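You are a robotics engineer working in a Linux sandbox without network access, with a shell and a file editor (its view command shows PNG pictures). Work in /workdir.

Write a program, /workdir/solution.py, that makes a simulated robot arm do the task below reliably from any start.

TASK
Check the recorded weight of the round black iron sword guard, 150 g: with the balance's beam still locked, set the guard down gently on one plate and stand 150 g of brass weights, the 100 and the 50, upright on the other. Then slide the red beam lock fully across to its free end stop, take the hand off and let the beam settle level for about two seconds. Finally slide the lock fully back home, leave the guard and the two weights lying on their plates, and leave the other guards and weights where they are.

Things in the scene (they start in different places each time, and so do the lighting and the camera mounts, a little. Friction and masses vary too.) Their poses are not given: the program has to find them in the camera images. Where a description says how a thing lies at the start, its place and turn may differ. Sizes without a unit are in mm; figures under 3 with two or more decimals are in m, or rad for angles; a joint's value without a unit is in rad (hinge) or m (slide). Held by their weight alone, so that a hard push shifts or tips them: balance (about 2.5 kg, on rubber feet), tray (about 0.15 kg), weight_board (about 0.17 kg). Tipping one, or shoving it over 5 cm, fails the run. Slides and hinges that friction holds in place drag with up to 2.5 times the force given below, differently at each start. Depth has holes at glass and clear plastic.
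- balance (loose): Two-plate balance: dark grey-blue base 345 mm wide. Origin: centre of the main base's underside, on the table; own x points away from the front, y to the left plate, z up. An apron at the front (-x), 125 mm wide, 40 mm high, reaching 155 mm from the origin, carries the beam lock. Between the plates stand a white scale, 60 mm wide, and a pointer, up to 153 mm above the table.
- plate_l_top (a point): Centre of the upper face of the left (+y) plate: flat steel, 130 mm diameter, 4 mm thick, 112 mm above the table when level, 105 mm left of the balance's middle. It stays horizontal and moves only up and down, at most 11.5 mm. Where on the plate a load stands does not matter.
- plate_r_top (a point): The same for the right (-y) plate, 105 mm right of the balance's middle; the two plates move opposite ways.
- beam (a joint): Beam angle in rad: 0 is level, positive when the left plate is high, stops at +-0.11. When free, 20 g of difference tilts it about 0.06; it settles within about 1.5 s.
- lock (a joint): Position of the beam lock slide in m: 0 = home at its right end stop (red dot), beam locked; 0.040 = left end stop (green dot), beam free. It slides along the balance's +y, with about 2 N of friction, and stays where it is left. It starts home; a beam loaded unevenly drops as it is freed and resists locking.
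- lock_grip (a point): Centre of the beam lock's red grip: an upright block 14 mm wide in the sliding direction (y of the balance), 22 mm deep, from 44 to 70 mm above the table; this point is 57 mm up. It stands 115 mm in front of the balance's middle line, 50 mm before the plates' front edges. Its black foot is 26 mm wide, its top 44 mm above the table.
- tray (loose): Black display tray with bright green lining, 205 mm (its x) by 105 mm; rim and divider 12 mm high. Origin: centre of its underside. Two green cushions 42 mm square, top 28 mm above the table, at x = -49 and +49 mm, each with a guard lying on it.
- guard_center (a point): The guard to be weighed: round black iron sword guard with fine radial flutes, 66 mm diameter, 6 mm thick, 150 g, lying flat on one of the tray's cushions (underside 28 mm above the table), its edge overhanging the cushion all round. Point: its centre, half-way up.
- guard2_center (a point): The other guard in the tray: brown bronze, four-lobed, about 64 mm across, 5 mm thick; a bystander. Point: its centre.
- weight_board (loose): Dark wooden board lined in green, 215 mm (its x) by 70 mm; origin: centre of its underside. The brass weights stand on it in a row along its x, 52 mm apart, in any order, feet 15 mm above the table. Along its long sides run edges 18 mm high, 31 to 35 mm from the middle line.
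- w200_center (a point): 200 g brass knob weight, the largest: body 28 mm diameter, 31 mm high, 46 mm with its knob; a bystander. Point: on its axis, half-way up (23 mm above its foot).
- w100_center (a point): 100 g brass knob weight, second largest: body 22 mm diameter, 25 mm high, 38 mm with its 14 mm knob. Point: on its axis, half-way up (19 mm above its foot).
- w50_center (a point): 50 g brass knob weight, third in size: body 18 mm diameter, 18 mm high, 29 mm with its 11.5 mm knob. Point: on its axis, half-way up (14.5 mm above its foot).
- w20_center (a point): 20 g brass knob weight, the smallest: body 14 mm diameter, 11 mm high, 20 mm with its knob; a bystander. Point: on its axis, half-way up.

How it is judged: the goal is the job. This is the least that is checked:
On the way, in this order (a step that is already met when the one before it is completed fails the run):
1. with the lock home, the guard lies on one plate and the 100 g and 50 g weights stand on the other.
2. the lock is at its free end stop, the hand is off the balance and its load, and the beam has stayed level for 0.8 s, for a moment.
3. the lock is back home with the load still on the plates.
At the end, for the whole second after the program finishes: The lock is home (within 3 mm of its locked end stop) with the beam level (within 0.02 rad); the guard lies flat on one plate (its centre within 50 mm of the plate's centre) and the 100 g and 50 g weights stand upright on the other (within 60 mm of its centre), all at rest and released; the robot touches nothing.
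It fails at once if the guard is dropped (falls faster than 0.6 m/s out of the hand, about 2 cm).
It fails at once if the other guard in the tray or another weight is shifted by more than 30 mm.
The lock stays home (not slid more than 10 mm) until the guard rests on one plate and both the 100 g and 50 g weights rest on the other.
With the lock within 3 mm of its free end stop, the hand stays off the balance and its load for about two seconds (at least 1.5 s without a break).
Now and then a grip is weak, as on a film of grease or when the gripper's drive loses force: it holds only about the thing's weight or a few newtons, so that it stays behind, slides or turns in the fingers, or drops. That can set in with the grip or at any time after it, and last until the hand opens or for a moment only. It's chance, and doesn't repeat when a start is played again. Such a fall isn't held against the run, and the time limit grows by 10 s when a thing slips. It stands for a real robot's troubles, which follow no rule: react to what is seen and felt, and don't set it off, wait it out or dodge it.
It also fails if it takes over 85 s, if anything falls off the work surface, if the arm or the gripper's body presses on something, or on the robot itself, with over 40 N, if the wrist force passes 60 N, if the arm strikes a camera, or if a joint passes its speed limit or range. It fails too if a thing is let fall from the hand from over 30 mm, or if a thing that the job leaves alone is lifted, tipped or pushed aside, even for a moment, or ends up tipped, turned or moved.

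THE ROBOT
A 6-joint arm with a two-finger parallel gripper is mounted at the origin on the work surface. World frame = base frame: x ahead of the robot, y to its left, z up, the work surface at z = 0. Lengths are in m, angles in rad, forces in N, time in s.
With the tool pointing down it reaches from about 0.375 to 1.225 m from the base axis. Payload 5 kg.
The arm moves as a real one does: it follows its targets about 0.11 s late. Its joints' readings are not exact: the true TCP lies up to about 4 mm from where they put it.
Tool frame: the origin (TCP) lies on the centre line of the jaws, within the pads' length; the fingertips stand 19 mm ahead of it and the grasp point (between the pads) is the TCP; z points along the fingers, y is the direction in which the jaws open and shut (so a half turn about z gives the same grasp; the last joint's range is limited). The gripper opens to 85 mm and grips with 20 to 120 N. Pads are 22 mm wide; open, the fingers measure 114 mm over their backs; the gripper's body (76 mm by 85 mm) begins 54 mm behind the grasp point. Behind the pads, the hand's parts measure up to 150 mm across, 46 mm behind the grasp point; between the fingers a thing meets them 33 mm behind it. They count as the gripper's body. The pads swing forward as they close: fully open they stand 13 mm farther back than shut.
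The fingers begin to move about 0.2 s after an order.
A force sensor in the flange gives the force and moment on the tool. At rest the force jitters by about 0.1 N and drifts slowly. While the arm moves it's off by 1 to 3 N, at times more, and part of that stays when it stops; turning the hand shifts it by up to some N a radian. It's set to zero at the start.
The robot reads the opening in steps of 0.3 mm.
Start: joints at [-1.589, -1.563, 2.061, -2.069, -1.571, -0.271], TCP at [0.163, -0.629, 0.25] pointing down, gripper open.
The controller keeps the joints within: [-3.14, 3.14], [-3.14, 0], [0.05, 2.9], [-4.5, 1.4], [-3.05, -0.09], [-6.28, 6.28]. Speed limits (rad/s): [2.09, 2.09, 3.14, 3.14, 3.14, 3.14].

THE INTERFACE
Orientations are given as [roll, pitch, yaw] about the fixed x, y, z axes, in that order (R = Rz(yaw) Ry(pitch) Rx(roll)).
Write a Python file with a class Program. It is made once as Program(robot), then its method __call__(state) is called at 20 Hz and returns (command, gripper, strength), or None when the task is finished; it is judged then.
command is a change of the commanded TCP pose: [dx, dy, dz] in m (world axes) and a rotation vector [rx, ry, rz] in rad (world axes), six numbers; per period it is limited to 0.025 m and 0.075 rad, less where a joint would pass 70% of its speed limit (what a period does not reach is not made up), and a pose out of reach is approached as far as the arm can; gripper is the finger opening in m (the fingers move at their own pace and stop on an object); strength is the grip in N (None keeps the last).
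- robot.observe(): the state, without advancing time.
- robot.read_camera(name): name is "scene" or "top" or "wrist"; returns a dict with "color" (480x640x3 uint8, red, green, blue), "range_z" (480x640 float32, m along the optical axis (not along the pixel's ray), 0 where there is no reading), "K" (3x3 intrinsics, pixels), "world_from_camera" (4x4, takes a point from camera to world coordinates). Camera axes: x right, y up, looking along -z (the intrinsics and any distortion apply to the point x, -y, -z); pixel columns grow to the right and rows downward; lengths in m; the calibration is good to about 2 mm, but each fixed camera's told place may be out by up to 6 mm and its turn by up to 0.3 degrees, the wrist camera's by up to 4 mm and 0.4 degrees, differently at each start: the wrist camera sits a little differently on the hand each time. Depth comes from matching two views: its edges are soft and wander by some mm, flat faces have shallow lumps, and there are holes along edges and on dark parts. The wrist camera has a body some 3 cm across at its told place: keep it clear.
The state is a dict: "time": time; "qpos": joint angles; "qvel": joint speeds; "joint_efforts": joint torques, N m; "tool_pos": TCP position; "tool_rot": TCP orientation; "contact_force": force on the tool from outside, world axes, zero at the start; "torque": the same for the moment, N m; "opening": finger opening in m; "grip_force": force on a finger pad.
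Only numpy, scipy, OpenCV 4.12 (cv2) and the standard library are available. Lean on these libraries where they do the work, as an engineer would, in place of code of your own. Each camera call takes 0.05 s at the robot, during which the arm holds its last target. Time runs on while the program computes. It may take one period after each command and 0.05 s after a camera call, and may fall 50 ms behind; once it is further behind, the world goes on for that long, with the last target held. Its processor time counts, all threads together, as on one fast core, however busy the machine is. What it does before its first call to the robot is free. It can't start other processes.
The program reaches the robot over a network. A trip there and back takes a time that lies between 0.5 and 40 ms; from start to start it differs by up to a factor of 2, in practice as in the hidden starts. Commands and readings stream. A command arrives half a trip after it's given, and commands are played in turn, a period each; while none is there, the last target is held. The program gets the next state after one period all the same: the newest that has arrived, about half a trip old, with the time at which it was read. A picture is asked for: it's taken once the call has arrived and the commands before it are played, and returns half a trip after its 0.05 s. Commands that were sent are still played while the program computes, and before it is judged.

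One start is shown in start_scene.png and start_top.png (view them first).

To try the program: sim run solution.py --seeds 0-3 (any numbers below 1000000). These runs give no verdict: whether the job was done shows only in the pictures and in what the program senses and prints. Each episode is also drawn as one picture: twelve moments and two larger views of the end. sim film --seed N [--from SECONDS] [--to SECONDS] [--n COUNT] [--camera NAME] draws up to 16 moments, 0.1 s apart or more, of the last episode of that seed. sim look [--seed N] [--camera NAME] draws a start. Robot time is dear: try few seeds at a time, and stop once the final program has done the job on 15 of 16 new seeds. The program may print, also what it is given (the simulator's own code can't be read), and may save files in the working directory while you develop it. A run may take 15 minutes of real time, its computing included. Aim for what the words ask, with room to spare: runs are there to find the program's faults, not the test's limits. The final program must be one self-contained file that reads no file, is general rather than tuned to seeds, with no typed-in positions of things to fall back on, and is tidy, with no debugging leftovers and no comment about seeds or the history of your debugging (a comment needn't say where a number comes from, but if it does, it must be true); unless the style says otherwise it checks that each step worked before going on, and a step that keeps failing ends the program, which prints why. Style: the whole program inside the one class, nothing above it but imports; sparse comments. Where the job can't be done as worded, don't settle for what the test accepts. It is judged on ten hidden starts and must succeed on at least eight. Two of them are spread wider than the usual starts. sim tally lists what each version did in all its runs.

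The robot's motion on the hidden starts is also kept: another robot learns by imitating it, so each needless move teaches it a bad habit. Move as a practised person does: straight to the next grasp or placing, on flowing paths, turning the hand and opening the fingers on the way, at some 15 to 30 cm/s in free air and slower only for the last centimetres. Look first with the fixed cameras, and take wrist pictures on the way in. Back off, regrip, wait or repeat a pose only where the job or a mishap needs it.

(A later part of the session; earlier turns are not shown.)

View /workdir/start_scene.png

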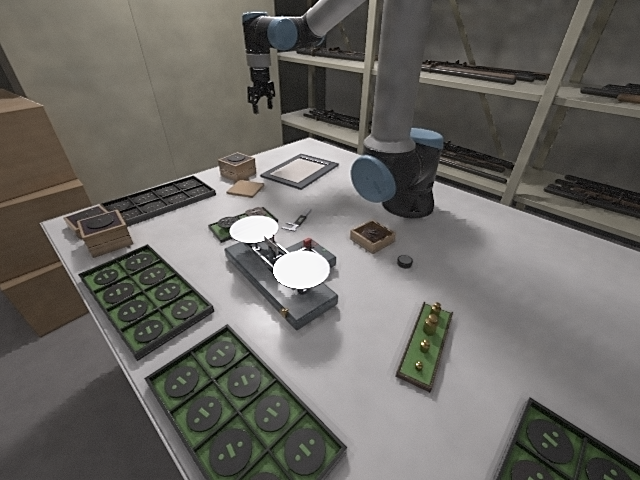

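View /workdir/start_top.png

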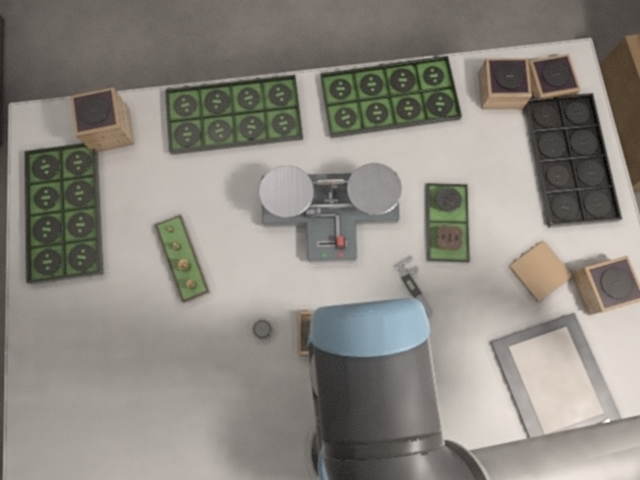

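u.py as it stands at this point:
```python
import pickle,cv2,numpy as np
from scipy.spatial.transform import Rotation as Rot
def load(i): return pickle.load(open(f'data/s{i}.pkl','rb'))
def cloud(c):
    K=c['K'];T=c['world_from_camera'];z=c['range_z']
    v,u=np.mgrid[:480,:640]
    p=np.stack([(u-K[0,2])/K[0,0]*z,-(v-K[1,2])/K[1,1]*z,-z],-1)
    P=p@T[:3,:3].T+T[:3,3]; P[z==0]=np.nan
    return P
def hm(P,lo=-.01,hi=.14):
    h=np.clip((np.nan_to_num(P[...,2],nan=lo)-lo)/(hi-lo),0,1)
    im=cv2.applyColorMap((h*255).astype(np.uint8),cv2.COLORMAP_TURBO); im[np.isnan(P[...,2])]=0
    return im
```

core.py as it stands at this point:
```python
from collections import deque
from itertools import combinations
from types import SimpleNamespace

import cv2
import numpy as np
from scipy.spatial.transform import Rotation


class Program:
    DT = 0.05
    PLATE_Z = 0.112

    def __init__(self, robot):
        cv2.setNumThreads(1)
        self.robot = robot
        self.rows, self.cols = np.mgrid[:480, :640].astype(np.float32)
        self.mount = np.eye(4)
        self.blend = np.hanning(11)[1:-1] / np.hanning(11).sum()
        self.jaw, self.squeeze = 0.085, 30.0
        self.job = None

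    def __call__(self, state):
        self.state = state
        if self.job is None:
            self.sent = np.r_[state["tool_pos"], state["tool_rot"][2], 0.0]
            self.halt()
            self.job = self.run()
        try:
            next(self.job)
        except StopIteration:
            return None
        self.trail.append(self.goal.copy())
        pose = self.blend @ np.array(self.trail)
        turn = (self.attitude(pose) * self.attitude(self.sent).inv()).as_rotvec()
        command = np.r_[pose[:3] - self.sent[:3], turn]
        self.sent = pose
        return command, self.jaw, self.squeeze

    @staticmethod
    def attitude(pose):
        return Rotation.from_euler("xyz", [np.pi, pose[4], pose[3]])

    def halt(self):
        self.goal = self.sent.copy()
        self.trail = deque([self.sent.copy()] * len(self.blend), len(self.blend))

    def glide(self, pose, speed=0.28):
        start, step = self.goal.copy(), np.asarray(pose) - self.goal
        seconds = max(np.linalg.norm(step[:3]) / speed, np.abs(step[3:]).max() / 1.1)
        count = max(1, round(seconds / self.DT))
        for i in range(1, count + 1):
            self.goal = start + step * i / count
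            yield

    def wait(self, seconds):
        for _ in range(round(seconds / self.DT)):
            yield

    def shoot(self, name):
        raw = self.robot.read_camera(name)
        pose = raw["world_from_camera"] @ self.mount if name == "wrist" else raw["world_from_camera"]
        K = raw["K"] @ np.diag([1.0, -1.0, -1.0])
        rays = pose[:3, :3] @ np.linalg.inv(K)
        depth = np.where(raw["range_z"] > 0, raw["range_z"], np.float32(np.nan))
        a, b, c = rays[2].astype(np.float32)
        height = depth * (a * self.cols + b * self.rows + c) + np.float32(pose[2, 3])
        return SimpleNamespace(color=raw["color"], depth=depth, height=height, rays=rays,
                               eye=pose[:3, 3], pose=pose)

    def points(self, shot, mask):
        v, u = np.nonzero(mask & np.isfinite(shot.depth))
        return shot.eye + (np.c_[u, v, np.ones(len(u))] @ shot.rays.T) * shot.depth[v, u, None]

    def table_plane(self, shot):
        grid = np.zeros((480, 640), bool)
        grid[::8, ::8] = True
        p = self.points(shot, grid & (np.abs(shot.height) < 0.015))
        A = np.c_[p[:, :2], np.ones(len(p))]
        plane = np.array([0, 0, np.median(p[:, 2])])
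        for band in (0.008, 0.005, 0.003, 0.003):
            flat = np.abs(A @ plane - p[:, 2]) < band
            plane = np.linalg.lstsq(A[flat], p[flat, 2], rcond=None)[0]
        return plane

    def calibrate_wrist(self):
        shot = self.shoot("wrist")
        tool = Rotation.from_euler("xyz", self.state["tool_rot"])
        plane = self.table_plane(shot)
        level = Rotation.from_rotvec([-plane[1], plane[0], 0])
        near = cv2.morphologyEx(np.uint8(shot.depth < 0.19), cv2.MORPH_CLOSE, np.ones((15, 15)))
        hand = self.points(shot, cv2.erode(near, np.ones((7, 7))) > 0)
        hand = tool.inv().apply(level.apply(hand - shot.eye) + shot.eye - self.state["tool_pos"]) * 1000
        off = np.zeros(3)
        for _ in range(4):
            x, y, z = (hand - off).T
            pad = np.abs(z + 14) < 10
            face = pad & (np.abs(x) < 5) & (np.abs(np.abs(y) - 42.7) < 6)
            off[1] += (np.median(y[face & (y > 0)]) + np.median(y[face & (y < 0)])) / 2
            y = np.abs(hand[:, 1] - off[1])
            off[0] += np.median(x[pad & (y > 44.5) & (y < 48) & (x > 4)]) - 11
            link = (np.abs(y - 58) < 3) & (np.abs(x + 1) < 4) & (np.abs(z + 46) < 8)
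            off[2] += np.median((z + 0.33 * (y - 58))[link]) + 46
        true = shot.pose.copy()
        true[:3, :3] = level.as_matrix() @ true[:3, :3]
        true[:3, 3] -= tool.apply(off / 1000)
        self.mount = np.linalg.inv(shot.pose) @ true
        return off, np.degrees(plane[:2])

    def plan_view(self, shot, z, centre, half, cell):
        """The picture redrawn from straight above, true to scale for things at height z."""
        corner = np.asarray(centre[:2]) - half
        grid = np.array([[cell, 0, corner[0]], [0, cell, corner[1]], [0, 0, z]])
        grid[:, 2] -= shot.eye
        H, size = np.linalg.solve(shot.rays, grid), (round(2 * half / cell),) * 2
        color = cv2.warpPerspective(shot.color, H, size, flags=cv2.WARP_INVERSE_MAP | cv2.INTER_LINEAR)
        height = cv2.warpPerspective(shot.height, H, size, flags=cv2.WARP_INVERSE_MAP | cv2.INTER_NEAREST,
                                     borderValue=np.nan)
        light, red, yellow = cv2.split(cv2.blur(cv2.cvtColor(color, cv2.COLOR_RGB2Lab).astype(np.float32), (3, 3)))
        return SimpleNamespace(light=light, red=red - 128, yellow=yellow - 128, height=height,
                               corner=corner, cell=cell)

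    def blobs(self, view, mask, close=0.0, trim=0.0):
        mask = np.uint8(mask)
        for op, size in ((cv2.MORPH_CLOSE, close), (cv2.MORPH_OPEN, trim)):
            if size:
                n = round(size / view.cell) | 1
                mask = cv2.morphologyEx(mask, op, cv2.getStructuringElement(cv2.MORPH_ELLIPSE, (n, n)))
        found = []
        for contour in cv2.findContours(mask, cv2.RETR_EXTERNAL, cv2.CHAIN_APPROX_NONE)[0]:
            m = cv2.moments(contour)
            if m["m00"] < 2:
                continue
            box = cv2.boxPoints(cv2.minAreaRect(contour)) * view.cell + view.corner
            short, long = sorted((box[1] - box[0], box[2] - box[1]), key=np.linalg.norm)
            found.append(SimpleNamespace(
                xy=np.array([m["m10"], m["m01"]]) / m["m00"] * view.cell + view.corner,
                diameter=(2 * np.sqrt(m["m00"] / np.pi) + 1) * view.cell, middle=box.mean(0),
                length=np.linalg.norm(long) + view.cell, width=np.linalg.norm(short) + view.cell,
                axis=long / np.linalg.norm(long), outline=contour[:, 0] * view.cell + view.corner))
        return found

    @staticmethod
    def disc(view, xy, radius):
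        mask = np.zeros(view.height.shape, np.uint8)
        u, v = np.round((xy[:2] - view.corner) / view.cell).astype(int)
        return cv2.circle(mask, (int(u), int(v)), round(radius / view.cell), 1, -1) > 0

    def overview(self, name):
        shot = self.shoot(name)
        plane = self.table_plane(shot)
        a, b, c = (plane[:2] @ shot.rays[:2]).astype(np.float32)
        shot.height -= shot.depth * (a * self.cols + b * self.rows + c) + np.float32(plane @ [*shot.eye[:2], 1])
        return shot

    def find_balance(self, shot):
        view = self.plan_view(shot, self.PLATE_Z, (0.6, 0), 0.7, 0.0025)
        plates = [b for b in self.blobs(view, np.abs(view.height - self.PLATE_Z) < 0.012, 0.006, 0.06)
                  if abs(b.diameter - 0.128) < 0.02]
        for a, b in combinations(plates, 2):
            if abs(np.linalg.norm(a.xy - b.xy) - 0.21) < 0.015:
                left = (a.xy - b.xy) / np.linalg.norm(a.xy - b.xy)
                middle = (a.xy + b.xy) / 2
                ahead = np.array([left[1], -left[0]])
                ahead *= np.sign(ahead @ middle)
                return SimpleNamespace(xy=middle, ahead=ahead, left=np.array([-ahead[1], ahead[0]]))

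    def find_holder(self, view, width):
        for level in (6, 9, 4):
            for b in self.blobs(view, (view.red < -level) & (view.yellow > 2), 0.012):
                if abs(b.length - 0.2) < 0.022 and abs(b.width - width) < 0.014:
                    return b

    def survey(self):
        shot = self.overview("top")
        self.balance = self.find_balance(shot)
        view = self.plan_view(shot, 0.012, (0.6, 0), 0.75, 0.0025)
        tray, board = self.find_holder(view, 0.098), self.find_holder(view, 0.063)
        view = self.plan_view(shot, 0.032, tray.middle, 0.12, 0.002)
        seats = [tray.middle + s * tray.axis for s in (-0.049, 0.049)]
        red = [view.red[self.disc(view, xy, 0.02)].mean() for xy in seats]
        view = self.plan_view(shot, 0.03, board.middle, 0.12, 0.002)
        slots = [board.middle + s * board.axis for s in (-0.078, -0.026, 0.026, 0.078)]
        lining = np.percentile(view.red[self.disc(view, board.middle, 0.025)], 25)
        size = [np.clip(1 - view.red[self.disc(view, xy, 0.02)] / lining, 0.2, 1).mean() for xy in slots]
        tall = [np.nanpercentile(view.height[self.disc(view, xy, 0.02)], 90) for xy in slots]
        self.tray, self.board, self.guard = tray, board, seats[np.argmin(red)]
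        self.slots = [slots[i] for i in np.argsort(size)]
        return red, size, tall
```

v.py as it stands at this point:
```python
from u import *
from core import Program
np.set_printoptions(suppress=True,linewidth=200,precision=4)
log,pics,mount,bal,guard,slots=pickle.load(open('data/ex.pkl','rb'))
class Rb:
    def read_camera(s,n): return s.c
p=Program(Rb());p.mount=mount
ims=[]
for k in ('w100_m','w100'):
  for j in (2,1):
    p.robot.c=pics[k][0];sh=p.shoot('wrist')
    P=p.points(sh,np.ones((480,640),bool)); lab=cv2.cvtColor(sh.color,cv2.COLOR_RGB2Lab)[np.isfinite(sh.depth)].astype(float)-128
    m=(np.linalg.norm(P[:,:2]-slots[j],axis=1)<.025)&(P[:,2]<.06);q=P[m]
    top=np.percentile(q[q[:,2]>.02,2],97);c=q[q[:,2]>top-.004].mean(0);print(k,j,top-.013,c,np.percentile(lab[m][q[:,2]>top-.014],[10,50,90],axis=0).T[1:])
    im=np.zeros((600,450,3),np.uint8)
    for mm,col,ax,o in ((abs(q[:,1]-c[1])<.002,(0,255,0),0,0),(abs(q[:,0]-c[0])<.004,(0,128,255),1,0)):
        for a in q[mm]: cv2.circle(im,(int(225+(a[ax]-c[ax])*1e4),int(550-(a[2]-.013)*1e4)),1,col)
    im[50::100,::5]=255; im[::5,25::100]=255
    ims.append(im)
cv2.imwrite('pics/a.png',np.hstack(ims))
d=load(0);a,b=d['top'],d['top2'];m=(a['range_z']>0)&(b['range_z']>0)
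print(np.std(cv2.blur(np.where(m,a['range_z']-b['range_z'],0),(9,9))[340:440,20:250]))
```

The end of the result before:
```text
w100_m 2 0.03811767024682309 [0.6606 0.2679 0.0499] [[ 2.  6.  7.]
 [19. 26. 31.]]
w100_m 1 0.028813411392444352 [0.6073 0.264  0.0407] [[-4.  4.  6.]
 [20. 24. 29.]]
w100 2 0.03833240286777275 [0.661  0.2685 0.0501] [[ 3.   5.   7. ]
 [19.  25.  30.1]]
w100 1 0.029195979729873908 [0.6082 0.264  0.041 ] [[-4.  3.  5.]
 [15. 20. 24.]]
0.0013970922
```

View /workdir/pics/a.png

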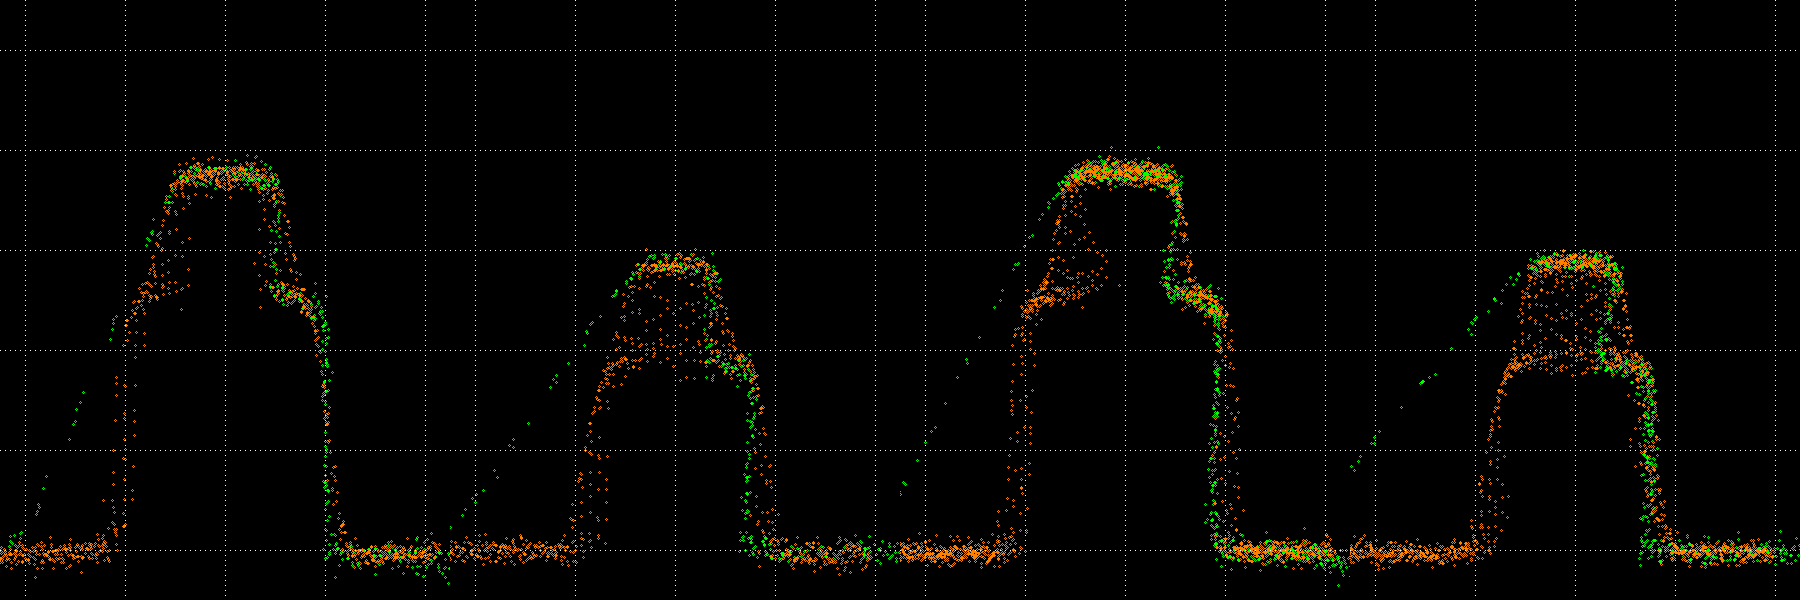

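```bash
cd /workdir; cat > solution.py <<'E'
from collections import deque
from itertools import chain, combinations, product
from types import SimpleNamespace

import cv2
import numpy as np
from scipy.optimize import least_squares
from scipy.spatial.transform import Rotation


class Program:
    """Weighs the iron guard against 150 g of brass on the two-plate balance.

    The job is a generator that yields once a period. A pose is (x, y, z, heading, lean):
    the hand points down and is leant about the axis along which its jaws move.
    """

    DT = 0.05
    UP = np.array([0.0, 0.0, 1.0])
    PLATE_Z = 0.112
    CRUISE_Z = 0.185
    LOCK_TRAVEL = 0.040

    class Failure(Exception):
        pass

    def __init__(self, robot):
        cv2.setNumThreads(1)
        self.robot = robot
        self.rows, self.cols = np.mgrid[:480, :640].astype(np.float32)
        self.mount = np.eye(4)
        self.blend = np.hanning(11)[1:-1] / np.hanning(11).sum()
        self.jaw, self.squeeze = 0.085, 40.0
        self.guard = SimpleNamespace(name="guard", width=0.066, height=0.006, gape=0.085, bare=0.0005)
        self.w100 = SimpleNamespace(name="100 g weight", width=0.022, height=0.038, gape=0.044, bare=0.005,
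                                    body=0.025, knob=0.014)
        self.w50 = SimpleNamespace(name="50 g weight", width=0.018, height=0.029, gape=0.040, bare=0.005,
                                   body=0.018, knob=0.0115)
        self.placed = []
        self.job = None
        cv2.cvtColor(np.zeros((1, 1, 3), np.uint8), cv2.COLOR_RGB2Lab)  # builds OpenCV's colour tables

    def __call__(self, state):
        self.state = state
        if self.job is None:
            self.sent = np.r_[state["tool_pos"], state["tool_rot"][2], 0.0]
            self.home = self.sent.copy()
            self.halt()
            self.job = self.run()
        try:
            next(self.job)
        except StopIteration:
            return None
        except self.Failure as why:
            print(f"Stopped: {why}")
            return None
        # Averaging the recent goals rounds the corners and eases starts and stops.
        self.trail.append(self.goal.copy())
        pose = self.blend @ np.array(self.trail)
        turn = (self.attitude(pose) * self.attitude(self.sent).inv()).as_rotvec()
        command = np.r_[pose[:3] - self.sent[:3], turn]
        self.sent = pose
        return command, self.jaw, self.squeeze

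    # ---- The job ----

    def run(self):
        self.calibrate_wrist()
        self.survey()
        items = [self.w100, self.w50]
        nearness = [np.linalg.norm(item.base - self.home[:3]) for item in (self.guard, self.w100)]
        items.insert(0 if nearness[0] < nearness[1] else 2, self.guard)
        stops = [item.base[:2] for item in items[1:]] + [self.lock[:2]]
        for item, onward in zip(items, stops):
            yield from self.transfer(item, onward)
        yield from self.weigh()

    def transfer(self, item, onward):
        for _ in range(4):
            done = (yield from self.pick(item)) and (yield from self.place(item, onward))
            if not done:
                print(f"The {item.name} is not where it should be; looking for it.")
                yield from self.search(item)
            if self.on_plate(item):
                self.placed.append(item)
                return
        raise self.Failure(f"the {item.name} could not be set on its plate")

    def pick(self, item):
        grasp = self.plan_grasp(item)
        back = np.r_[-self.attitude(grasp).apply(self.UP), 0, 0]
        yield from self.route(grasp + 0.1 * back, item.gape)
        yield from self.glide(grasp + 0.035 * back, 0.2)
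        if not grasp[4]:
            if not self.spot(self.shoot("wrist"), item, item.base, 0.02) or item.up[2] < 1:
                return False
            grasp = self.grasp_pose(item, grasp[3], 0.0)
        yield from self.glide(grasp + 0.025 * back, 0.15)
        calm = self.state["contact_force"]
        for _ in chain(self.glide(grasp, 0.09), self.arrive(0.003)):
            if (self.state["contact_force"] - calm) @ back[:3] > 12:
                self.halt()
                return False
            yield
        for _ in range(2):
            yield from self.close()
            if abs(self.state["opening"] - item.width) > 0.003:
                return False
            if self.state["grip_force"] > 0.3 * self.squeeze:
                break
            yield from self.release(item)
        else:
            return False
        to_hand = self.attitude(grasp).inv()
        item.hang = to_hand.apply(item.base - grasp[:3]) * [1, 0, 1]
        item.axis = to_hand.apply(item.up)
        return True

    def place(self, item, onward):
        rest = self.plan_rest(item)
        for _ in self.carry(rest):
            if self.lost(item):
                return False
            yield
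        shot = self.shoot("wrist")
        if not self.inspect_hold(shot, item) and self.state["grip_force"] < 5:
            return False
        foot = np.r_[item.target, self.plate_height(shot, item.plate)]
        rest = self.rest_pose(item, foot, rest[3])
        for _ in self.set_down(rest):
            if self.lost(item):
                return False
            yield
        item.base, item.up = foot, self.UP
        yield from self.release(item)
        yield from self.withdraw(0.07)
        away = onward - self.goal[:2]
        yield from self.glide(self.goal + np.r_[0.06 * away / max(np.linalg.norm(away), 0.06), 0, 0, 0])
        return self.spot(self.shoot("wrist"), item, item.base, 0.02)

    def carry(self, rest):
        yield from self.glide(self.raised(self.goal, 0.012), 0.08)
        yield from self.glide(self.raised(self.goal, 0.05), 0.22)
        yield from self.route(np.r_[rest[:2], max(self.CRUISE_Z, rest[2] + 0.045), rest[3:]])
        yield from self.glide(self.raised(rest, 0.025), 0.15)
        yield from self.arrive(0.04)

    def set_down(self, rest):
        calm = self.state["contact_force"][2]
        for _ in self.glide(self.raised(rest, 0.004), 0.08):
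            if self.state["contact_force"][2] - calm > 9:
                self.halt()
                return
            yield
        yield from self.feel(rest, -self.UP, 1.2, 0.003)

    def lost(self, item):
        return self.state["opening"] < getattr(item, "knob", 0.058) - 0.003

    def on_plate(self, item):
        return (item.up[2] == 1 and abs(item.base[2] - self.PLATE_Z) < 0.008
                and np.linalg.norm(item.base[:2] - item.plate) < 0.042)

    def weigh(self):
        heading = self.nearest(np.arctan2(-self.left[0], self.left[1]), 2 * np.pi)
        gape = 0.026
        slack = (gape - 0.014) / 2
        left = np.r_[self.left, 0]

        def astride(slide, rise=0.0):
            return np.r_[self.lock + slide * left + (self.reach(gape) - 0.016 + rise) * self.UP, heading, 0]

        def shove(start, stop, rise):
            """Pushes the grip to an end stop with the inside of one finger; returns where it then is."""
            way = np.sign(stop - start)
            yield from self.glide(astride(start, 0.025), 0.15)
            yield from self.glide(astride(start), 0.1)
            yield from self.glide(astride(stop + way * (slack - 0.004)), 0.06)
            yield from self.feel(astride(stop + way * slack), way * left, 3.0, 0.004)
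            yield from self.glide(astride(stop + way * slack / 3), 0.04)
            yield from self.glide(astride(stop, rise), 0.15)
            yield from self.arrive(0.004)
            return (self.spot_lock(self.shoot("wrist")) - self.lock) @ left

        def slide(start, stop, rise):
            for _ in range(3):
                start = yield from shove(start, stop, rise)
                if abs(start - stop) < 0.002:
                    return
            raise self.Failure(f"the lock sticks {abs(start - stop) * 1000:.0f} mm from its end stop")

        yield from self.route(astride(0, 0.1), gape)
        yield from self.glide(astride(0, 0.035), 0.2)
        self.lock = self.spot_lock(self.shoot("wrist"))
        yield from slide(0.0, self.LOCK_TRAVEL, 0.045)
        yield from self.wait(1.2)
        for _ in range(5):
            tilt = self.beam_tilt()
            yield from self.wait(0.3)
            tilt = max(abs(tilt), abs(self.beam_tilt()))
            if tilt < 0.02:
                break
        yield from slide(self.LOCK_TRAVEL, 0.0, 0.06)
        if tilt >= 0.02:
            raise self.Failure(f"the beam settled {tilt:.3f} rad off level, so 150 g is not confirmed")
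        print(f"The guard balances 150 g (beam within {tilt:.3f} rad of level); the lock is home.")

    # ---- Mishaps ----

    def search(self, item):
        """Finds a lost thing: under the hand, where it last was, or wherever the table has changed."""
        self.halt()
        here = self.state["tool_pos"][:2]
        yield from self.release(item)
        yield from self.withdraw(np.clip(self.CRUISE_Z - self.goal[2], 0.0, 0.07))
        for xy in (here, item.base[:2]):
            if (yield from self.look_around(item, xy)):
                return
        yield from self.route(self.home)
        yield from self.arrive(0.02)
        for xy in sorted(self.changes(item), key=lambda xy: np.linalg.norm(xy - here))[:3]:
            if (yield from self.look_around(item, xy)):
                return
        raise self.Failure(f"the {item.name} is nowhere to be seen")

    def look_around(self, item, xy):
        seen = None
        for _ in range(6):
            self.jaw = 0.085
            yield from self.route(np.r_[xy, self.CRUISE_Z, self.goal[3], 0])
            yield from self.arrive(0.002)
            shot = self.shoot("wrist")
            if not self.spot(shot, item, xy, 0.16):
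                return False
            if seen is not None and np.linalg.norm(item.base - seen) < 0.003:
                self.note_obstacles(shot)
                return True
            seen = item.base
            if np.linalg.norm(seen[:2] - xy) > 0.03:
                xy = seen[:2]
            yield from self.wait(0.25)
        return False

    def changes(self, item):
        views = [self.plan_view(shot, 0.01, (0.55, 0), 0.75, 0.0025) for shot in (self.first, self.overview("top"))]
        before, now = views
        if item is self.guard:
            changed, size = now.light < 0.7 * before.light * np.median(now.light / (before.light + 1)), 0.066
        else:
            changed, size = (now.yellow - before.yellow > 6) | (now.red - before.red > 6), item.width
            changed &= now.red > -6
        return [b.xy for b in self.blobs(now, changed & ~(now.height > 0.09), 0.0, 0.3 * size)
                if 0.4 * size < b.diameter < 2.2 * size and 0.3 < np.linalg.norm(b.xy) < 1.1]

    # ---- Choosing poses ----

    @staticmethod
    def reach(opening):
        """How far the fingertips stand ahead of the TCP; they swing on links about 57 mm long."""
        return np.sqrt(0.0572 ** 2 - (opening / 2 - 0.0057) ** 2) - 0.0378

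    def nearest(self, heading, period):
        return heading + period * np.round((self.goal[3] - heading) / period)

    def grasp_pose(self, item, heading, lean):
        pose = np.r_[0, 0, 0, heading, lean]
        tip = item.base + item.bare * item.up
        if item.up[2] == 0:
            # One corner of the pads just clears the ground now, the other the plate once it is stood up.
            tip = (item.base + (0.011 * np.cos(lean) + 0.003) * item.up
                   + (0.011 * abs(np.sin(lean)) + 0.002 - item.width / 2) * self.UP)
        pose[:3] = tip - self.reach(item.width) * self.attitude(pose).apply(self.UP)
        return pose

    def plan_grasp(self, item):
        if item.up[2] == 1:
            options = [(self.nearest(item.heading, np.pi) + turn, 0.0) for turn in self.turns()]
        else:
            bearing = np.arctan2(item.up[1], item.up[0])
            leans = np.radians([45, 35, 25]) if item.up[2] == 0 else [np.arccos(item.up[2])]
            ways = sorted(((self.nearest(bearing, 2 * np.pi), 1), (self.nearest(bearing + np.pi, 2 * np.pi), -1)),
                          key=lambda way: abs(way[0] - self.goal[3]))
            options = [(heading, sign * lean) for lean, (heading, sign) in product(leans, ways)]
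        return self.clearest([self.grasp_pose(item, *option) for option in options], item, item.base, item.up)

    def rest_pose(self, item, foot, heading):
        pose = np.r_[0, 0, 0, heading, np.arctan2(-item.axis[0], -item.axis[2])]
        pose[:3] = foot - self.attitude(pose).apply(item.hang)
        return pose

    def plan_rest(self, item):
        item.target = item.plate
        if item is not self.guard:
            others = [other.base[:2] for other in self.placed if other is not self.guard]
            if others:
                way = (item.plate - others[0]) / np.linalg.norm(item.plate - others[0])
            else:
                way = np.array([np.cos(self.goal[3]), np.sin(self.goal[3])])
                way *= np.copysign(1, way @ (item.plate - item.base[:2]))
            item.target = item.plate + 0.025 * way
        foot = np.r_[item.target, self.PLATE_Z]
        poses = [self.rest_pose(item, foot, self.goal[3] + turn) for turn in self.turns()]
        return self.clearest(poses, item, foot, self.UP)

    @staticmethod
    def turns():
        return np.radians(sorted(range(-180, 180, 10), key=abs))

    def clearest(self, poses, item, base, up):
        """The first pose at which the open hand, coming in along its axis, meets nothing."""
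        points = self.obstacles[np.abs(self.obstacles[:, :2] - base[:2]).max(1) < 0.16]
        points = points[points[:, 2] > base[2] + (0.009 if up[2] else 0.0)]
        along = np.clip((points - base) @ up, 0, item.height)
        points = points[np.linalg.norm(points - base - np.outer(along, up), axis=1) > item.width / 2 + 0.009]
        for other in self.placed:
            ring = np.linspace(0, 2 * np.pi, 40)
            points = np.r_[points, other.base + np.c_[np.cos(ring) * other.width / 2, np.sin(ring) * other.width / 2,
                                                      np.full(40, other.height)]]
        half, clashes = item.gape / 2, []
        for pose in poses:
            x, y, z = ((points - pose[:3]) @ self.attitude(pose).as_matrix()).T
            y = np.abs(y)
            fingers = (np.abs(x) < 0.017) & (y < half + 0.021) & (z < self.reach(item.width))
            links = (np.abs(x) < 0.026) & (y < 0.071 + 0.25 * half) & (z < -0.02)
            body = (np.abs(x) < 0.048) & (y < 0.048) & (z < -0.048)
            camera = (np.abs(x - 0.06) < 0.038) & (y < 0.028) & (z < -0.097)
            clashes.append(np.count_nonzero(fingers | links | body | camera))
            if clashes[-1] < 3:
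                break
        if min(clashes) > 150:
            raise self.Failure(f"there is no room for the hand around the {item.name}")
        return poses[np.argmin(clashes)]

    # ---- Motion ----

    @staticmethod
    def attitude(pose):
        return Rotation.from_euler("xyz", [np.pi, pose[4], pose[3]])

    @staticmethod
    def raised(pose, rise):
        return pose + [0, 0, rise, 0, 0]

    def halt(self):
        self.goal = self.sent.copy()
        self.trail = deque([self.sent.copy()] * len(self.blend), len(self.blend))

    def wait(self, seconds):
        for _ in range(round(seconds / self.DT)):
            yield

    def arrive(self, tolerance):
        for _ in self.wait(1.5):
            if np.linalg.norm(self.state["tool_pos"] - self.goal[:3]) < tolerance:
                return
            yield

    def glide(self, pose, speed=0.28):
        start, step = self.goal.copy(), pose - self.goal
        count = int(np.ceil(max(np.linalg.norm(step[:3]) / speed, np.abs(step[3:]).max() / 1.0) / self.DT - 0.1))
        for i in range(1, count + 1):
            self.goal = start + step * i / count
            yield

    def route(self, pose, opening=None):
        """Goes straight to a pose, but no lower than cruising height while near the balance."""
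        line = np.linspace(self.goal, pose, 41)
        near = line[np.linalg.norm(line[:, None, :2] - self.plates, axis=2).min(1) < 0.14]
        near[:, 2] = np.maximum(near[:, 2], self.CRUISE_Z)
        if opening:
            self.jaw = opening
        for via in (*near[:1], *near[-1:], pose):
            yield from self.glide(via)

    def withdraw(self, distance):
        back = -self.attitude(self.goal).apply(self.UP)
        yield from self.glide(self.goal + np.r_[0.03 * back, 0, 0] * (distance > 0), 0.15)
        yield from self.glide(self.raised(self.goal, max(distance - 0.03 * back[2], 0)), 0.25)

    def feel(self, contact, way, rise, overrun):
        """Creeps through an expected contact and stops where the force rises."""
        before = deque(maxlen=7)
        for _ in chain(self.glide(contact + np.r_[overrun * way, 0, 0], 0.014), self.wait(0.45)):
            gap = (contact[:3] - self.state["tool_pos"]) @ way
            force = -self.state["contact_force"] @ way
            if gap > 0.001 or not before:
                before.append(force)
            if force - np.median(before) > (rise if gap < 0.001 else rise + 6):
                self.halt()
                self.goal[:3] = self.state["tool_pos"]
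                return
            yield

    def close(self):
        self.jaw = 0.0
        yield from self.wait(0.3)
        openings = deque(maxlen=3)
        for _ in self.wait(1.5):
            openings.append(self.state["opening"])
            if self.state["grip_force"] > 0.6 * self.squeeze and len(openings) > 1 and openings[-2] - openings[-1] < 0.0005:
                return
            yield

    def release(self, item):
        self.jaw = item.gape
        for _ in self.wait(1.2):
            if self.state["opening"] > item.width + 0.005:
                return
            yield

    # ---- Pictures ----

    def shoot(self, name):
        raw = self.robot.read_camera(name)
        pose = raw["world_from_camera"] @ self.mount if name == "wrist" else raw["world_from_camera"]
        rays = pose[:3, :3] @ np.linalg.inv(raw["K"] @ np.diag([1.0, -1.0, -1.0]))
        shot = SimpleNamespace(color=raw["color"], rays=rays, eye=pose[:3, 3], pose=pose,
                               depth=np.where(raw["range_z"] > 0, raw["range_z"], np.float32(np.nan)))
        shot.height = self.along(shot, self.UP)
        return shot

    def along(self, shot, axis, offset=0.0):
        """Each pixel's world coordinate along an axis."""
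        a, b, c = (axis @ shot.rays).astype(np.float32)
        return shot.depth * (a * self.cols + b * self.rows + c) + np.float32(axis @ shot.eye + offset)

    @staticmethod
    def points(shot, mask, stride=1):
        v, u = np.multiply(np.nonzero((mask & np.isfinite(shot.depth))[::stride, ::stride]), stride)
        return shot.eye + (np.c_[u, v, np.ones(len(u))] @ shot.rays.T) * shot.depth[v, u, None]

    @staticmethod
    def fit_plane(points, bands):
        """Slopes and offset of z over x and y, shedding outliers."""
        design = np.c_[points[:, :2], np.ones(len(points))]
        plane = np.array([0, 0, np.median(points[:, 2])])
        for band in bands:
            flat = np.abs(design @ plane - points[:, 2]) < band
            plane = np.linalg.lstsq(design[flat], points[flat, 2], rcond=None)[0]
        return plane

    def table_plane(self, shot):
        return self.fit_plane(self.points(shot, np.abs(shot.height) < 0.02, 8), (0.008, 0.005, 0.003, 0.003))

    @staticmethod
    def plan_view(shot, z, centre, half, cell):
        """The picture redrawn from straight above, true to scale for things at height z."""
        corner = np.asarray(centre[:2]) - half
        grid = np.array([[cell, 0, corner[0]], [0, cell, corner[1]], [0, 0, z]])
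        grid[:, 2] -= shot.eye
        warp, size = np.linalg.solve(shot.rays, grid), (round(2 * half / cell),) * 2
        color = cv2.warpPerspective(shot.color, warp, size, flags=cv2.WARP_INVERSE_MAP | cv2.INTER_LINEAR)
        height = cv2.warpPerspective(shot.height, warp, size, flags=cv2.WARP_INVERSE_MAP | cv2.INTER_NEAREST,
                                     borderValue=np.nan)
        light, red, yellow = cv2.split(cv2.blur(np.float32(cv2.cvtColor(color, cv2.COLOR_RGB2Lab)), (3, 3)))
        return SimpleNamespace(light=light, red=red - 128, yellow=yellow - 128, height=height,
                               corner=corner, cell=cell, z=z, eye=shot.eye)

    @staticmethod
    def view_points(view, mask):
        v, u = np.nonzero(mask & np.isfinite(view.height))
        z = view.height[v, u]
        sight = np.c_[u, v] * view.cell + view.corner - view.eye[:2]
        return np.c_[view.eye[:2] + sight * ((view.eye[2] - z) / (view.eye[2] - view.z))[:, None], z]

    @staticmethod
    def disc(view, xy, radius):
        u, v = np.round((xy[:2] - view.corner) / view.cell)
        return cv2.circle(np.zeros(view.height.shape, np.uint8), (int(u), int(v)), round(radius / view.cell), 1, -1) > 0

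    @staticmethod
    def blobs(view, mask, close=0.0, trim=0.0):
        mask = np.uint8(mask)
        for operation, size in ((cv2.MORPH_CLOSE, close), (cv2.MORPH_OPEN, trim)):
            kernel = cv2.getStructuringElement(cv2.MORPH_ELLIPSE, (round(size / view.cell) | 1,) * 2)
            mask = cv2.morphologyEx(mask, operation, kernel)
        contours, tree = cv2.findContours(mask, cv2.RETR_CCOMP, cv2.CHAIN_APPROX_SIMPLE)
        found = []
        for i, contour in enumerate(contours):
            m = cv2.moments(contour)
            if m["m00"] < 2 or tree[0, i, 3] >= 0:
                continue
            box = cv2.boxPoints(cv2.minAreaRect(contour)).astype(float) * view.cell + view.corner
            short, long = sorted((box[1] - box[0], box[2] - box[1]), key=np.linalg.norm)
            found.append(SimpleNamespace(
                xy=np.array([m["m10"], m["m01"]]) / m["m00"] * view.cell + view.corner, middle=box.mean(0),
                diameter=(2 * np.sqrt(m["m00"] / np.pi) + 1) * view.cell, axis=long / np.linalg.norm(long),
                length=np.linalg.norm(long) + view.cell, width=np.linalg.norm(short) + view.cell, contour=contour))
        return found

    @staticmethod
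    def inside(view, blob):
        return cv2.drawContours(np.zeros(view.height.shape, np.uint8), [blob.contour], 0, 1, -1) > 0

    # ---- Fixed cameras ----

    def overview(self, name):
        shot = self.shoot(name)
        plane = self.table_plane(shot)
        shot.height = self.along(shot, np.r_[-plane[:2], 1], -plane[2])
        return shot

    def survey(self):
        self.first = self.overview("top")
        found = self.find_fixtures(self.first)
        for name in ("top", "scene"):
            if len(found) < 3:
                found = {**self.find_fixtures(self.overview(name)), **found}
        missing = {"balance", "tray", "board"} - set(found)
        if missing:
            raise self.Failure(f"cannot see the {' or the '.join(missing)}")
        self.plates = found["balance"]
        middle, self.left = self.plates.mean(0), np.subtract(*self.plates) / np.linalg.norm(np.subtract(*self.plates))
        self.lock = np.r_[middle + 0.115 * np.array([-self.left[1], self.left[0]]) - 0.02 * self.left, 0.07]
        (self.tray, seat), (board, slots) = found["tray"], found["board"]
        self.bystanders = [slots[0], slots[3]]
        guard_side = int((self.tray.middle - board.middle) @ self.left < 0)
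        for item, holder, base in ((self.guard, self.tray, np.r_[seat, 0.028]), (self.w50, board, np.r_[slots[1], 0.015]),
                                   (self.w100, board, np.r_[slots[2], 0.015])):
            item.base, item.up, item.heading = base, self.UP, np.arctan2(holder.axis[1], holder.axis[0])
            item.plate = self.plates[guard_side if item is self.guard else 1 - guard_side]
        self.obstacles = self.points(self.first, (self.first.height > 0.02) & (self.first.height < 0.2))

    def find_fixtures(self, shot):
        found = {}
        view = self.plan_view(shot, self.PLATE_Z, (0.55, 0), 0.7, 0.0025)
        plates = [b.xy for b in self.blobs(view, np.abs(view.height - self.PLATE_Z) < 0.012, 0.006, 0.06)
                  if abs(b.diameter - 0.128) < 0.02]
        for pair in combinations(plates, 2):
            if abs(np.linalg.norm(pair[0] - pair[1]) - 0.21) < 0.015:
                found["balance"] = np.array(sorted(pair, key=lambda xy: -np.arctan2(xy[1], xy[0])))
        view = self.plan_view(shot, 0.012, (0.55, 0), 0.75, 0.0025)
        for level in (6, 9, 4):
            for b in self.blobs(view, (view.red < -level) & (view.yellow > 2), 0.012):
                if abs(b.length - 0.2) < 0.015 and abs(b.width - 0.1) < 0.012 and "tray" not in found:
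                    found["tray"] = b, self.black_seat(shot, b)
                if abs(b.length - 0.205) < 0.02 and abs(b.width - 0.063) < 0.013 and "board" not in found:
                    found["board"] = b, self.slots_by_size(shot, b)
            if "tray" in found and "board" in found:
                break
        return found

    def black_seat(self, shot, tray):
        view = self.plan_view(shot, 0.032, tray.middle, 0.12, 0.002)
        return min((tray.middle + s * tray.axis for s in (-0.049, 0.049)),
                   key=lambda xy: view.red[self.disc(view, xy, 0.02)].mean())

    def slots_by_size(self, shot, board):
        view = self.plan_view(shot, 0.03, board.middle, 0.12, 0.002)
        lining = np.percentile(view.red[self.disc(view, board.middle, 0.025)], 25)

        def size(xy):
            spot = self.disc(view, xy, 0.02)
            return np.nanpercentile(view.height[spot], 90) + 0.04 * np.clip(1 - view.red[spot] / lining, 0.2, 1).mean()

        return sorted((board.middle + s * board.axis for s in (-0.078, -0.026, 0.026, 0.078)), key=size)

    # ---- Wrist camera ----

    def calibrate_wrist(self):
        """Takes the camera's tilt from the table and its place from faces of the open fingers (in mm)."""
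        shot = self.shoot("wrist")
        tool = Rotation.from_euler("xyz", self.state["tool_rot"])
        plane = self.table_plane(shot)
        level = Rotation.from_rotvec([-plane[1], plane[0], 0])
        near = cv2.morphologyEx(np.uint8(shot.depth < 0.19), cv2.MORPH_CLOSE, np.ones((15, 15)))
        hand = self.points(shot, cv2.erode(near, np.ones((7, 7))) > 0)
        hand = tool.inv().apply(level.apply(hand - shot.eye) + shot.eye - self.state["tool_pos"]) * 1000
        shift = np.zeros(3)
        for _ in range(4):
            x, y, z = (hand - shift).T
            pad = np.abs(z + 14) < 10
            face = pad & (np.abs(x) < 5) & (np.abs(np.abs(y) - 42.7) < 7)
            shift[1] += (np.median(y[face & (y > 0)]) + np.median(y[face & (y < 0)])) / 2
            y = np.abs(hand[:, 1] - shift[1])
            shift[0] += np.median(x[pad & (y > 44.5) & (y < 48) & (x > 4)]) - 11
            link = (np.abs(y - 58) < 3) & (np.abs(x + 1) < 4) & (np.abs(z + 46) < 8)
            shift[2] += np.median((z + 0.33 * (y - 58))[link]) + 46
        if not np.abs(shift).max() < 9:
            raise self.Failure("the wrist camera does not see the fingers where they should be")
        camera, flange = shot.pose.copy(), np.eye(4)
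        camera[:3, :3] = level.as_matrix() @ camera[:3, :3]
        camera[:3, 3] -= tool.apply(shift / 1000)
        flange[:3, :3], flange[:3, 3] = tool.as_matrix(), self.state["tool_pos"]
        self.mount = np.linalg.inv(shot.pose) @ camera
        self.tool_from_eye = np.linalg.inv(camera) @ flange

    def hide_hand(self, shot):
        tool = shot.pose @ self.tool_from_eye
        ahead = self.along(shot, tool[:3, 2], -tool[:3, 2] @ tool[:3, 3])
        shot.height[cv2.dilate(np.uint8(ahead < 0.021), np.ones((7, 7))) > 0] = np.nan

    def note_obstacles(self, shot):
        seen = self.points(shot, np.isfinite(shot.height), 3)
        unseen = (self.obstacles[:, 2] > 0.065) | (np.linalg.norm(self.obstacles[:, :2] - self.goal[:2], axis=1) > 0.1)
        self.obstacles = np.r_[self.obstacles[unseen], seen]

    def spot(self, shot, item, near, radius):
        """Updates a thing's base and up from a wrist picture; says whether it was seen."""
        self.hide_hand(shot)
        z = item.base[2] + item.height * 0.8 if radius < 0.05 else 0.05
        view = self.plan_view(shot, z, near, radius + 0.05, 0.0007 if radius < 0.05 else 0.001)
        found = self.guards_in(view) if item is self.guard else self.weights_in(view, item)
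        found = [(np.linalg.norm(base[:2] - near[:2]), base, up) for base, up in found]
        found = [f for f in found if f[0] < radius]
        if found:
            _, item.base, item.up = min(found, key=lambda f: f[0])
        return bool(found)

    def guards_in(self, view):
        known = np.isfinite(view.height)
        filled = cv2.blur(np.nan_to_num(view.height), (5, 5)) / np.maximum(cv2.blur(np.float32(known), (5, 5)), 1e-3)
        slope = np.hypot(*np.gradient(filled)) / view.cell
        neutral = (view.red > -4) & (view.red < 5.5) & (view.yellow < 9)
        for blob in self.blobs(view, (slope < 0.7) & neutral & (filled != 0), 0.0, 0.005):
            if not 0.03 < blob.diameter < 0.13:
                continue
            inside = self.inside(view, blob)
            plane = self.fit_plane(self.view_points(view, inside), (0.03, 0.003, 0.0015))
            face = self.view_points(view, (cv2.dilate(np.uint8(inside), np.ones((13, 13))) > 0) & (view.red > -7))
            face = face[np.abs(face[:, :2] @ plane[:2] + plane[2] - face[:, 2]) < 0.002]
            if len(face) < 200:
                continue
            up = np.r_[-plane[:2], 1] / np.hypot(1, np.linalg.norm(plane[:2]))
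            flatten = Rotation.align_vectors([self.UP], [up])[0]
            face = flatten.apply(face)
            hull = cv2.convexHull(np.float32(face[:, :2]))[:, 0]
            fit = least_squares(lambda c: np.linalg.norm(hull - c, axis=1) - 0.033, face[:, :2].mean(0),
                                loss="cauchy", f_scale=0.001, x_scale=0.001)
            is_round = len(hull) > 15 and np.median(np.abs(fit.fun)) < 0.0015
            if is_round and cv2.contourArea(hull) > 0.8 * np.pi * 0.033 ** 2 and np.median(view.red[inside]) < 3.5:
                base = flatten.inv().apply(np.r_[fit.x, np.median(face[:, 2]) - self.guard.height])
                yield base, self.UP if up[2] > np.cos(0.06) else up

    def weights_in(self, view, item):
        taken = self.bystanders + [other.base[:2] for other in (self.w100, self.w50) if other is not item]
        for blob in self.blobs(view, (view.red > -4) & (view.yellow > 11) & np.isfinite(view.height), 0.004, 0.005):
            if blob.diameter > 0.055:
                continue
            middle = np.median(self.view_points(view, self.inside(view, blob)), axis=0)
            around = self.disc(view, blob.xy, 0.042)
            points = self.view_points(view, around)
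            ring = np.abs(np.linalg.norm(points[:, :2] - middle[:2], axis=1) - 0.023) < 0.003
            if np.count_nonzero(ring) < 20 or any(np.linalg.norm(xy - middle[:2]) < 0.014 for xy in taken):
                continue
            ground = np.median(points[ring, 2])
            points = self.view_points(view, around & (view.yellow > 7) & (view.height > ground + 0.006))
            points = points[np.linalg.norm(points[:, :2] - middle[:2], axis=1) < 0.026]
            if len(points) > 60:
                pose = self.fit_weight(points[::len(points) // 400 + 1], ground, item)
                if pose:
                    yield pose

    def fit_weight(self, points, ground, item):
        """Fits a body and a knob, standing or lying; None if the points are not this weight."""
        def pose(p):
            if len(p) == 2:
                return np.r_[p, ground], self.UP
            up = np.array([np.cos(p[2]), np.sin(p[2]), 0])
            return np.r_[p[:2], ground + item.width / 2] - up * item.height * 0.4, up

        def distances(p):
            base, up = pose(p)
            along = (points - base) @ up
            out = np.linalg.norm(points - base - np.outer(along, up), axis=1)
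            ends = [np.c_[out - width / 2, np.abs(along - length / 2) - length / 2]
                    for width, length in ((item.width, item.body), (item.knob, item.height))]
            return 1000 * np.minimum(*(np.linalg.norm(np.maximum(e, 0), axis=1) + np.minimum(e.max(1), 0) for e in ends))

        rise, middle = np.percentile(points[:, 2], 96) - ground, points[:, :2].mean(0)
        if abs(rise - item.height) < 0.0035:
            starts = [middle]
        elif abs(rise - item.width) < 0.003:
            starts = [np.r_[middle, angle] for angle in np.arange(6) * np.pi / 3]
        else:
            return None
        fit = min((least_squares(distances, p, loss="soft_l1", x_scale="jac", max_nfev=12) for p in starts),
                  key=lambda fit: fit.cost)
        return pose(fit.x) if np.median(np.abs(fit.fun)) < 1.2 else None

    def inspect_hold(self, shot, item):
        """Corrects for a thing that has slid or turned in the fingers; says whether it was seen."""
        tool = shot.pose @ self.tool_from_eye
        base = tool[:3, :3] @ item.hang + tool[:3, 3]
        view = self.plan_view(shot, base[2] + item.height, base, 0.04, 0.0007)
        aloft = view.height > self.PLATE_Z + 0.012
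        if item is self.guard:
            points = (self.view_points(view, aloft) - tool[:3, 3]) @ tool[:3, :3]
            points = points[(np.abs(points[:, 1]) < 0.02) & (np.linalg.norm(points - item.hang, axis=1) < 0.034)]
            if len(points) < 300:
                return False
            slope, _, top = self.fit_plane(points, (0.03, 0.003, 0.0015))
            if abs(slope) > 0.05:
                item.axis = np.array([slope, 0, -1]) / np.hypot(1, slope)
            item.hang = np.array([0, 0, top]) - item.height * item.axis
            return True
        points = self.view_points(view, aloft & (view.yellow > 9) & (view.red > -5))
        points = points[np.linalg.norm(points[:, :2] - base[:2], axis=1) < 0.014]
        if len(points) < 40:
            return False
        sunk = base[2] + item.height - np.percentile(points[:, 2], 92)
        if sunk > 0.0015 and not self.goal[4]:
            item.hang = item.hang - sunk * item.axis
        return True

    def plate_height(self, shot, xy):
        view = self.plan_view(shot, self.PLATE_Z, xy, 0.07, 0.001)
        rim = view.height[self.disc(view, xy, 0.058) & ~self.disc(view, xy, 0.04)]
        rim = rim[np.abs(rim - self.PLATE_Z) < 0.017]
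        if len(rim) < 100:
            raise self.Failure("a plate is not where the balance was seen")
        return np.median(rim)

    def beam_tilt(self):
        shot = self.shoot("wrist")
        return np.subtract(*(self.plate_height(shot, xy) for xy in self.plates)) / 0.21

    def spot_lock(self, shot):
        """The centre of the red grip's top."""
        view = self.plan_view(shot, 0.069, self.lock[:2] + 0.02 * self.left, 0.05, 0.0005)
        red = (view.red > 12) & (np.abs(view.height - 0.066) < 0.012)
        if np.count_nonzero(red) < 200:
            raise self.Failure("cannot see the lock's red grip")
        top = np.median(view.height[red])
        view = self.plan_view(shot, top, self.lock[:2] + 0.02 * self.left, 0.05, 0.0005)
        face = (view.red > 12) & ~(view.height < top - 0.003) & ~(view.height > top + 0.01)
        return np.r_[max(self.blobs(view, face, 0.002, 0.004), key=lambda b: b.diameter).xy, top]
E
cat > dev_tail.py <<'E'


import pickle,time,traceback
np.set_printoptions(suppress=True,precision=4,linewidth=200)
Base=Program
class Cam:
    def __init__(s,r,p): s.r=r;s.p=p
    def read_camera(s,n):
        c=s.r.read_camera(n); s.p.pics.append((n,s.p.state['time'],c)); return c
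class Program(Base):
    def __init__(s,robot):
        s.pics=[];s.log=[];Base.__init__(s,Cam(robot,s))
    def say(s,*a): print('%.2f'%s.state['time'],*a)
    def __call__(s,st):
        try: r=Base.__call__(s,st)
        except Exception: print(traceback.format_exc()); r=None
        s.log.append(np.r_[st['time'],s.sent,st['tool_pos'],st['contact_force'],st['opening'],st['grip_force'],s.jaw])
        if r is None: pickle.dump((np.array(s.log),s.pics),open('data/r_%d.pkl'%int(time.time()*10),'wb'))
        return r
    def spot(s,shot,item,near,radius):
        ok=Base.spot(s,shot,item,near,radius); s.say('spot',len(s.pics)-1,item.name,ok,item.base,item.up if item.up[2]!=1 else '','d',(item.base[:2]-near[:2])*1000//.1/10); return ok
    def inspect_hold(s,shot,item):
        h=item.hang.copy();ok=Base.inspect_hold(s,shot,item); s.say('hold',ok,((item.hang-h)*1000).round(1),item.axis.round(2),s.state['opening'],round(s.state['grip_force'])); return ok
    def spot_lock(s,shot):
        r=Base.spot_lock(s,shot); s.say('lock',((r-s.lock)[:2]@s.left*1000).round(1),((r-s.lock)*1000).round(1)); return r
    def feel(s,c,way,*a):
        yield from Base.feel(s,c,way,*a); s.say('feel gap',((c[:3]-s.state['tool_pos'])@way*1000).round(1),'F',(-s.state['contact_force']@way).round(1))
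    def clearest(s,poses,item,*a):
        r=Base.clearest(s,poses,item,*a); k=[i for i,p in enumerate(poses) if p is r][0]
        if k: s.say('clearest',item.name,k,r)
        return r
E
cat > go.sh <<'E'
#!/bin/bash
# go.sh first last [extra tail]
cat solution.py dev_tail.py $3 > dev.py
for i in $(seq $1 $2); do rm -f data/r_*.pkl; sim run dev.py --seeds $i-$i | grep -v '^1 run'; mv data/r_*.pkl data/run$i.pkl; done
E
chmod +x go.sh
cat > v.py <<'E'
from u import *
from solution import Program
import time
np.set_printoptions(suppress=True,linewidth=200,precision=4)
class Rb:
    def __init__(s,d): s.d=d
    def read_camera(s,n): return s.d[n]
for i in list(range(16))+[3]:
    d=load(i);p=Program(Rb(d));t=time.process_time();p(d['st']);print(i,round(time.process_time()-t,3),[np.degrees(p.plan_grasp(k)[3]-p.nearest(k.heading,np.pi)).round() for k in (p.guard,p.w100,p.w50)])
log,pics,mount,bal,guard,slots=pickle.load(open('data/ex.pkl','rb'))
for k,it in (('guard',p.guard),('w100',p.w100),('w100',p.w50)):
  for sfx in ('_m',''):
   for rad in (.02,.16):
    d['wrist']=pics[k+sfx][0];t=time.process_time();print(k+sfx,it.name,p.spot(p.shoot('wrist'),it,it.base,rad),it.base,it.up,round(time.process_time()-t,3))
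for k in ('lock_m','lock'):
    d['wrist']=pics[k][0];print(p.spot_lock(p.shoot('wrist')),p.lock,p.beam_tilt())
E
python3 v.py | sed 's/np.float64//g'
```

```text
0 0.04 [(0.0), (30.0), (-50.0)]
1 0.039 [(0.0), (0.0), (0.0)]
2 0.044 [(0.0), (0.0), (0.0)]
3 0.043 [(0.0), (30.0), (0.0)]
4 0.04 [(0.0), (0.0), (0.0)]
5 0.04 [(0.0), (-10.0), (0.0)]
6 0.043 [(0.0), (0.0), (0.0)]
7 0.047 [(0.0), (0.0), (0.0)]
8 0.044 [(0.0), (-10.0), (0.0)]
9 0.042 [(0.0), (0.0), (0.0)]
10 0.045 [(0.0), (0.0), (0.0)]
11 0.043 [(0.0), (0.0), (0.0)]
12 0.043 [(0.0), (0.0), (0.0)]
13 0.042 [(0.0), (-30.0), (40.0)]
14 0.04 [(0.0), (0.0), (0.0)]
15 0.043 [(0.0), (-20.0), (40.0)]
3 0.029 [(0.0), (30.0), (0.0)]
guard_m guard True [ 0.6282 -0.2778  0.0252] [0. 0. 1.] 0.016
guard_m guard True [ 0.6285 -0.2772  0.0252] [0. 0. 1.] 0.015
guard guard True [ 0.6287 -0.2788  0.0254] [0. 0. 1.] 0.013
guard guard True [ 0.6286 -0.2788  0.0254] [0. 0. 1.] 0.01
w100_m 100 g weight True [0.6591 0.2677 0.0123] [0. 0. 1.] 0.008
w100_m 100 g weight True [0.6591 0.2677 0.0123] [0. 0. 1.] 0.015
w100 100 g weight True [0.6588 0.2681 0.0124] [0. 0. 1.] 0.009
w100 100 g weight True [0.6589 0.2681 0.0124] [0. 0. 1.] 0.014
w100_m 50 g weight True [0.6052 0.264  0.0127] [0. 0. 1.] 0.01
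w100_m 50 g weight True [0.6053 0.2641 0.0127] [0. 0. 1.] 0.047
w100 50 g weight True [0.606  0.2636 0.0128] [0. 0. 1.] 0.009
w100 50 g weight True [0.6061 0.2637 0.0129] [0. 0. 1.] 0.014
[ 0.4437 -0.0142  0.0671] [ 0.4407 -0.0194  0.07  ] -0.0010005066
[ 0.4439 -0.0141  0.0672] [ 0.4407 -0.0194  0.07  ] -0.0015602935
```

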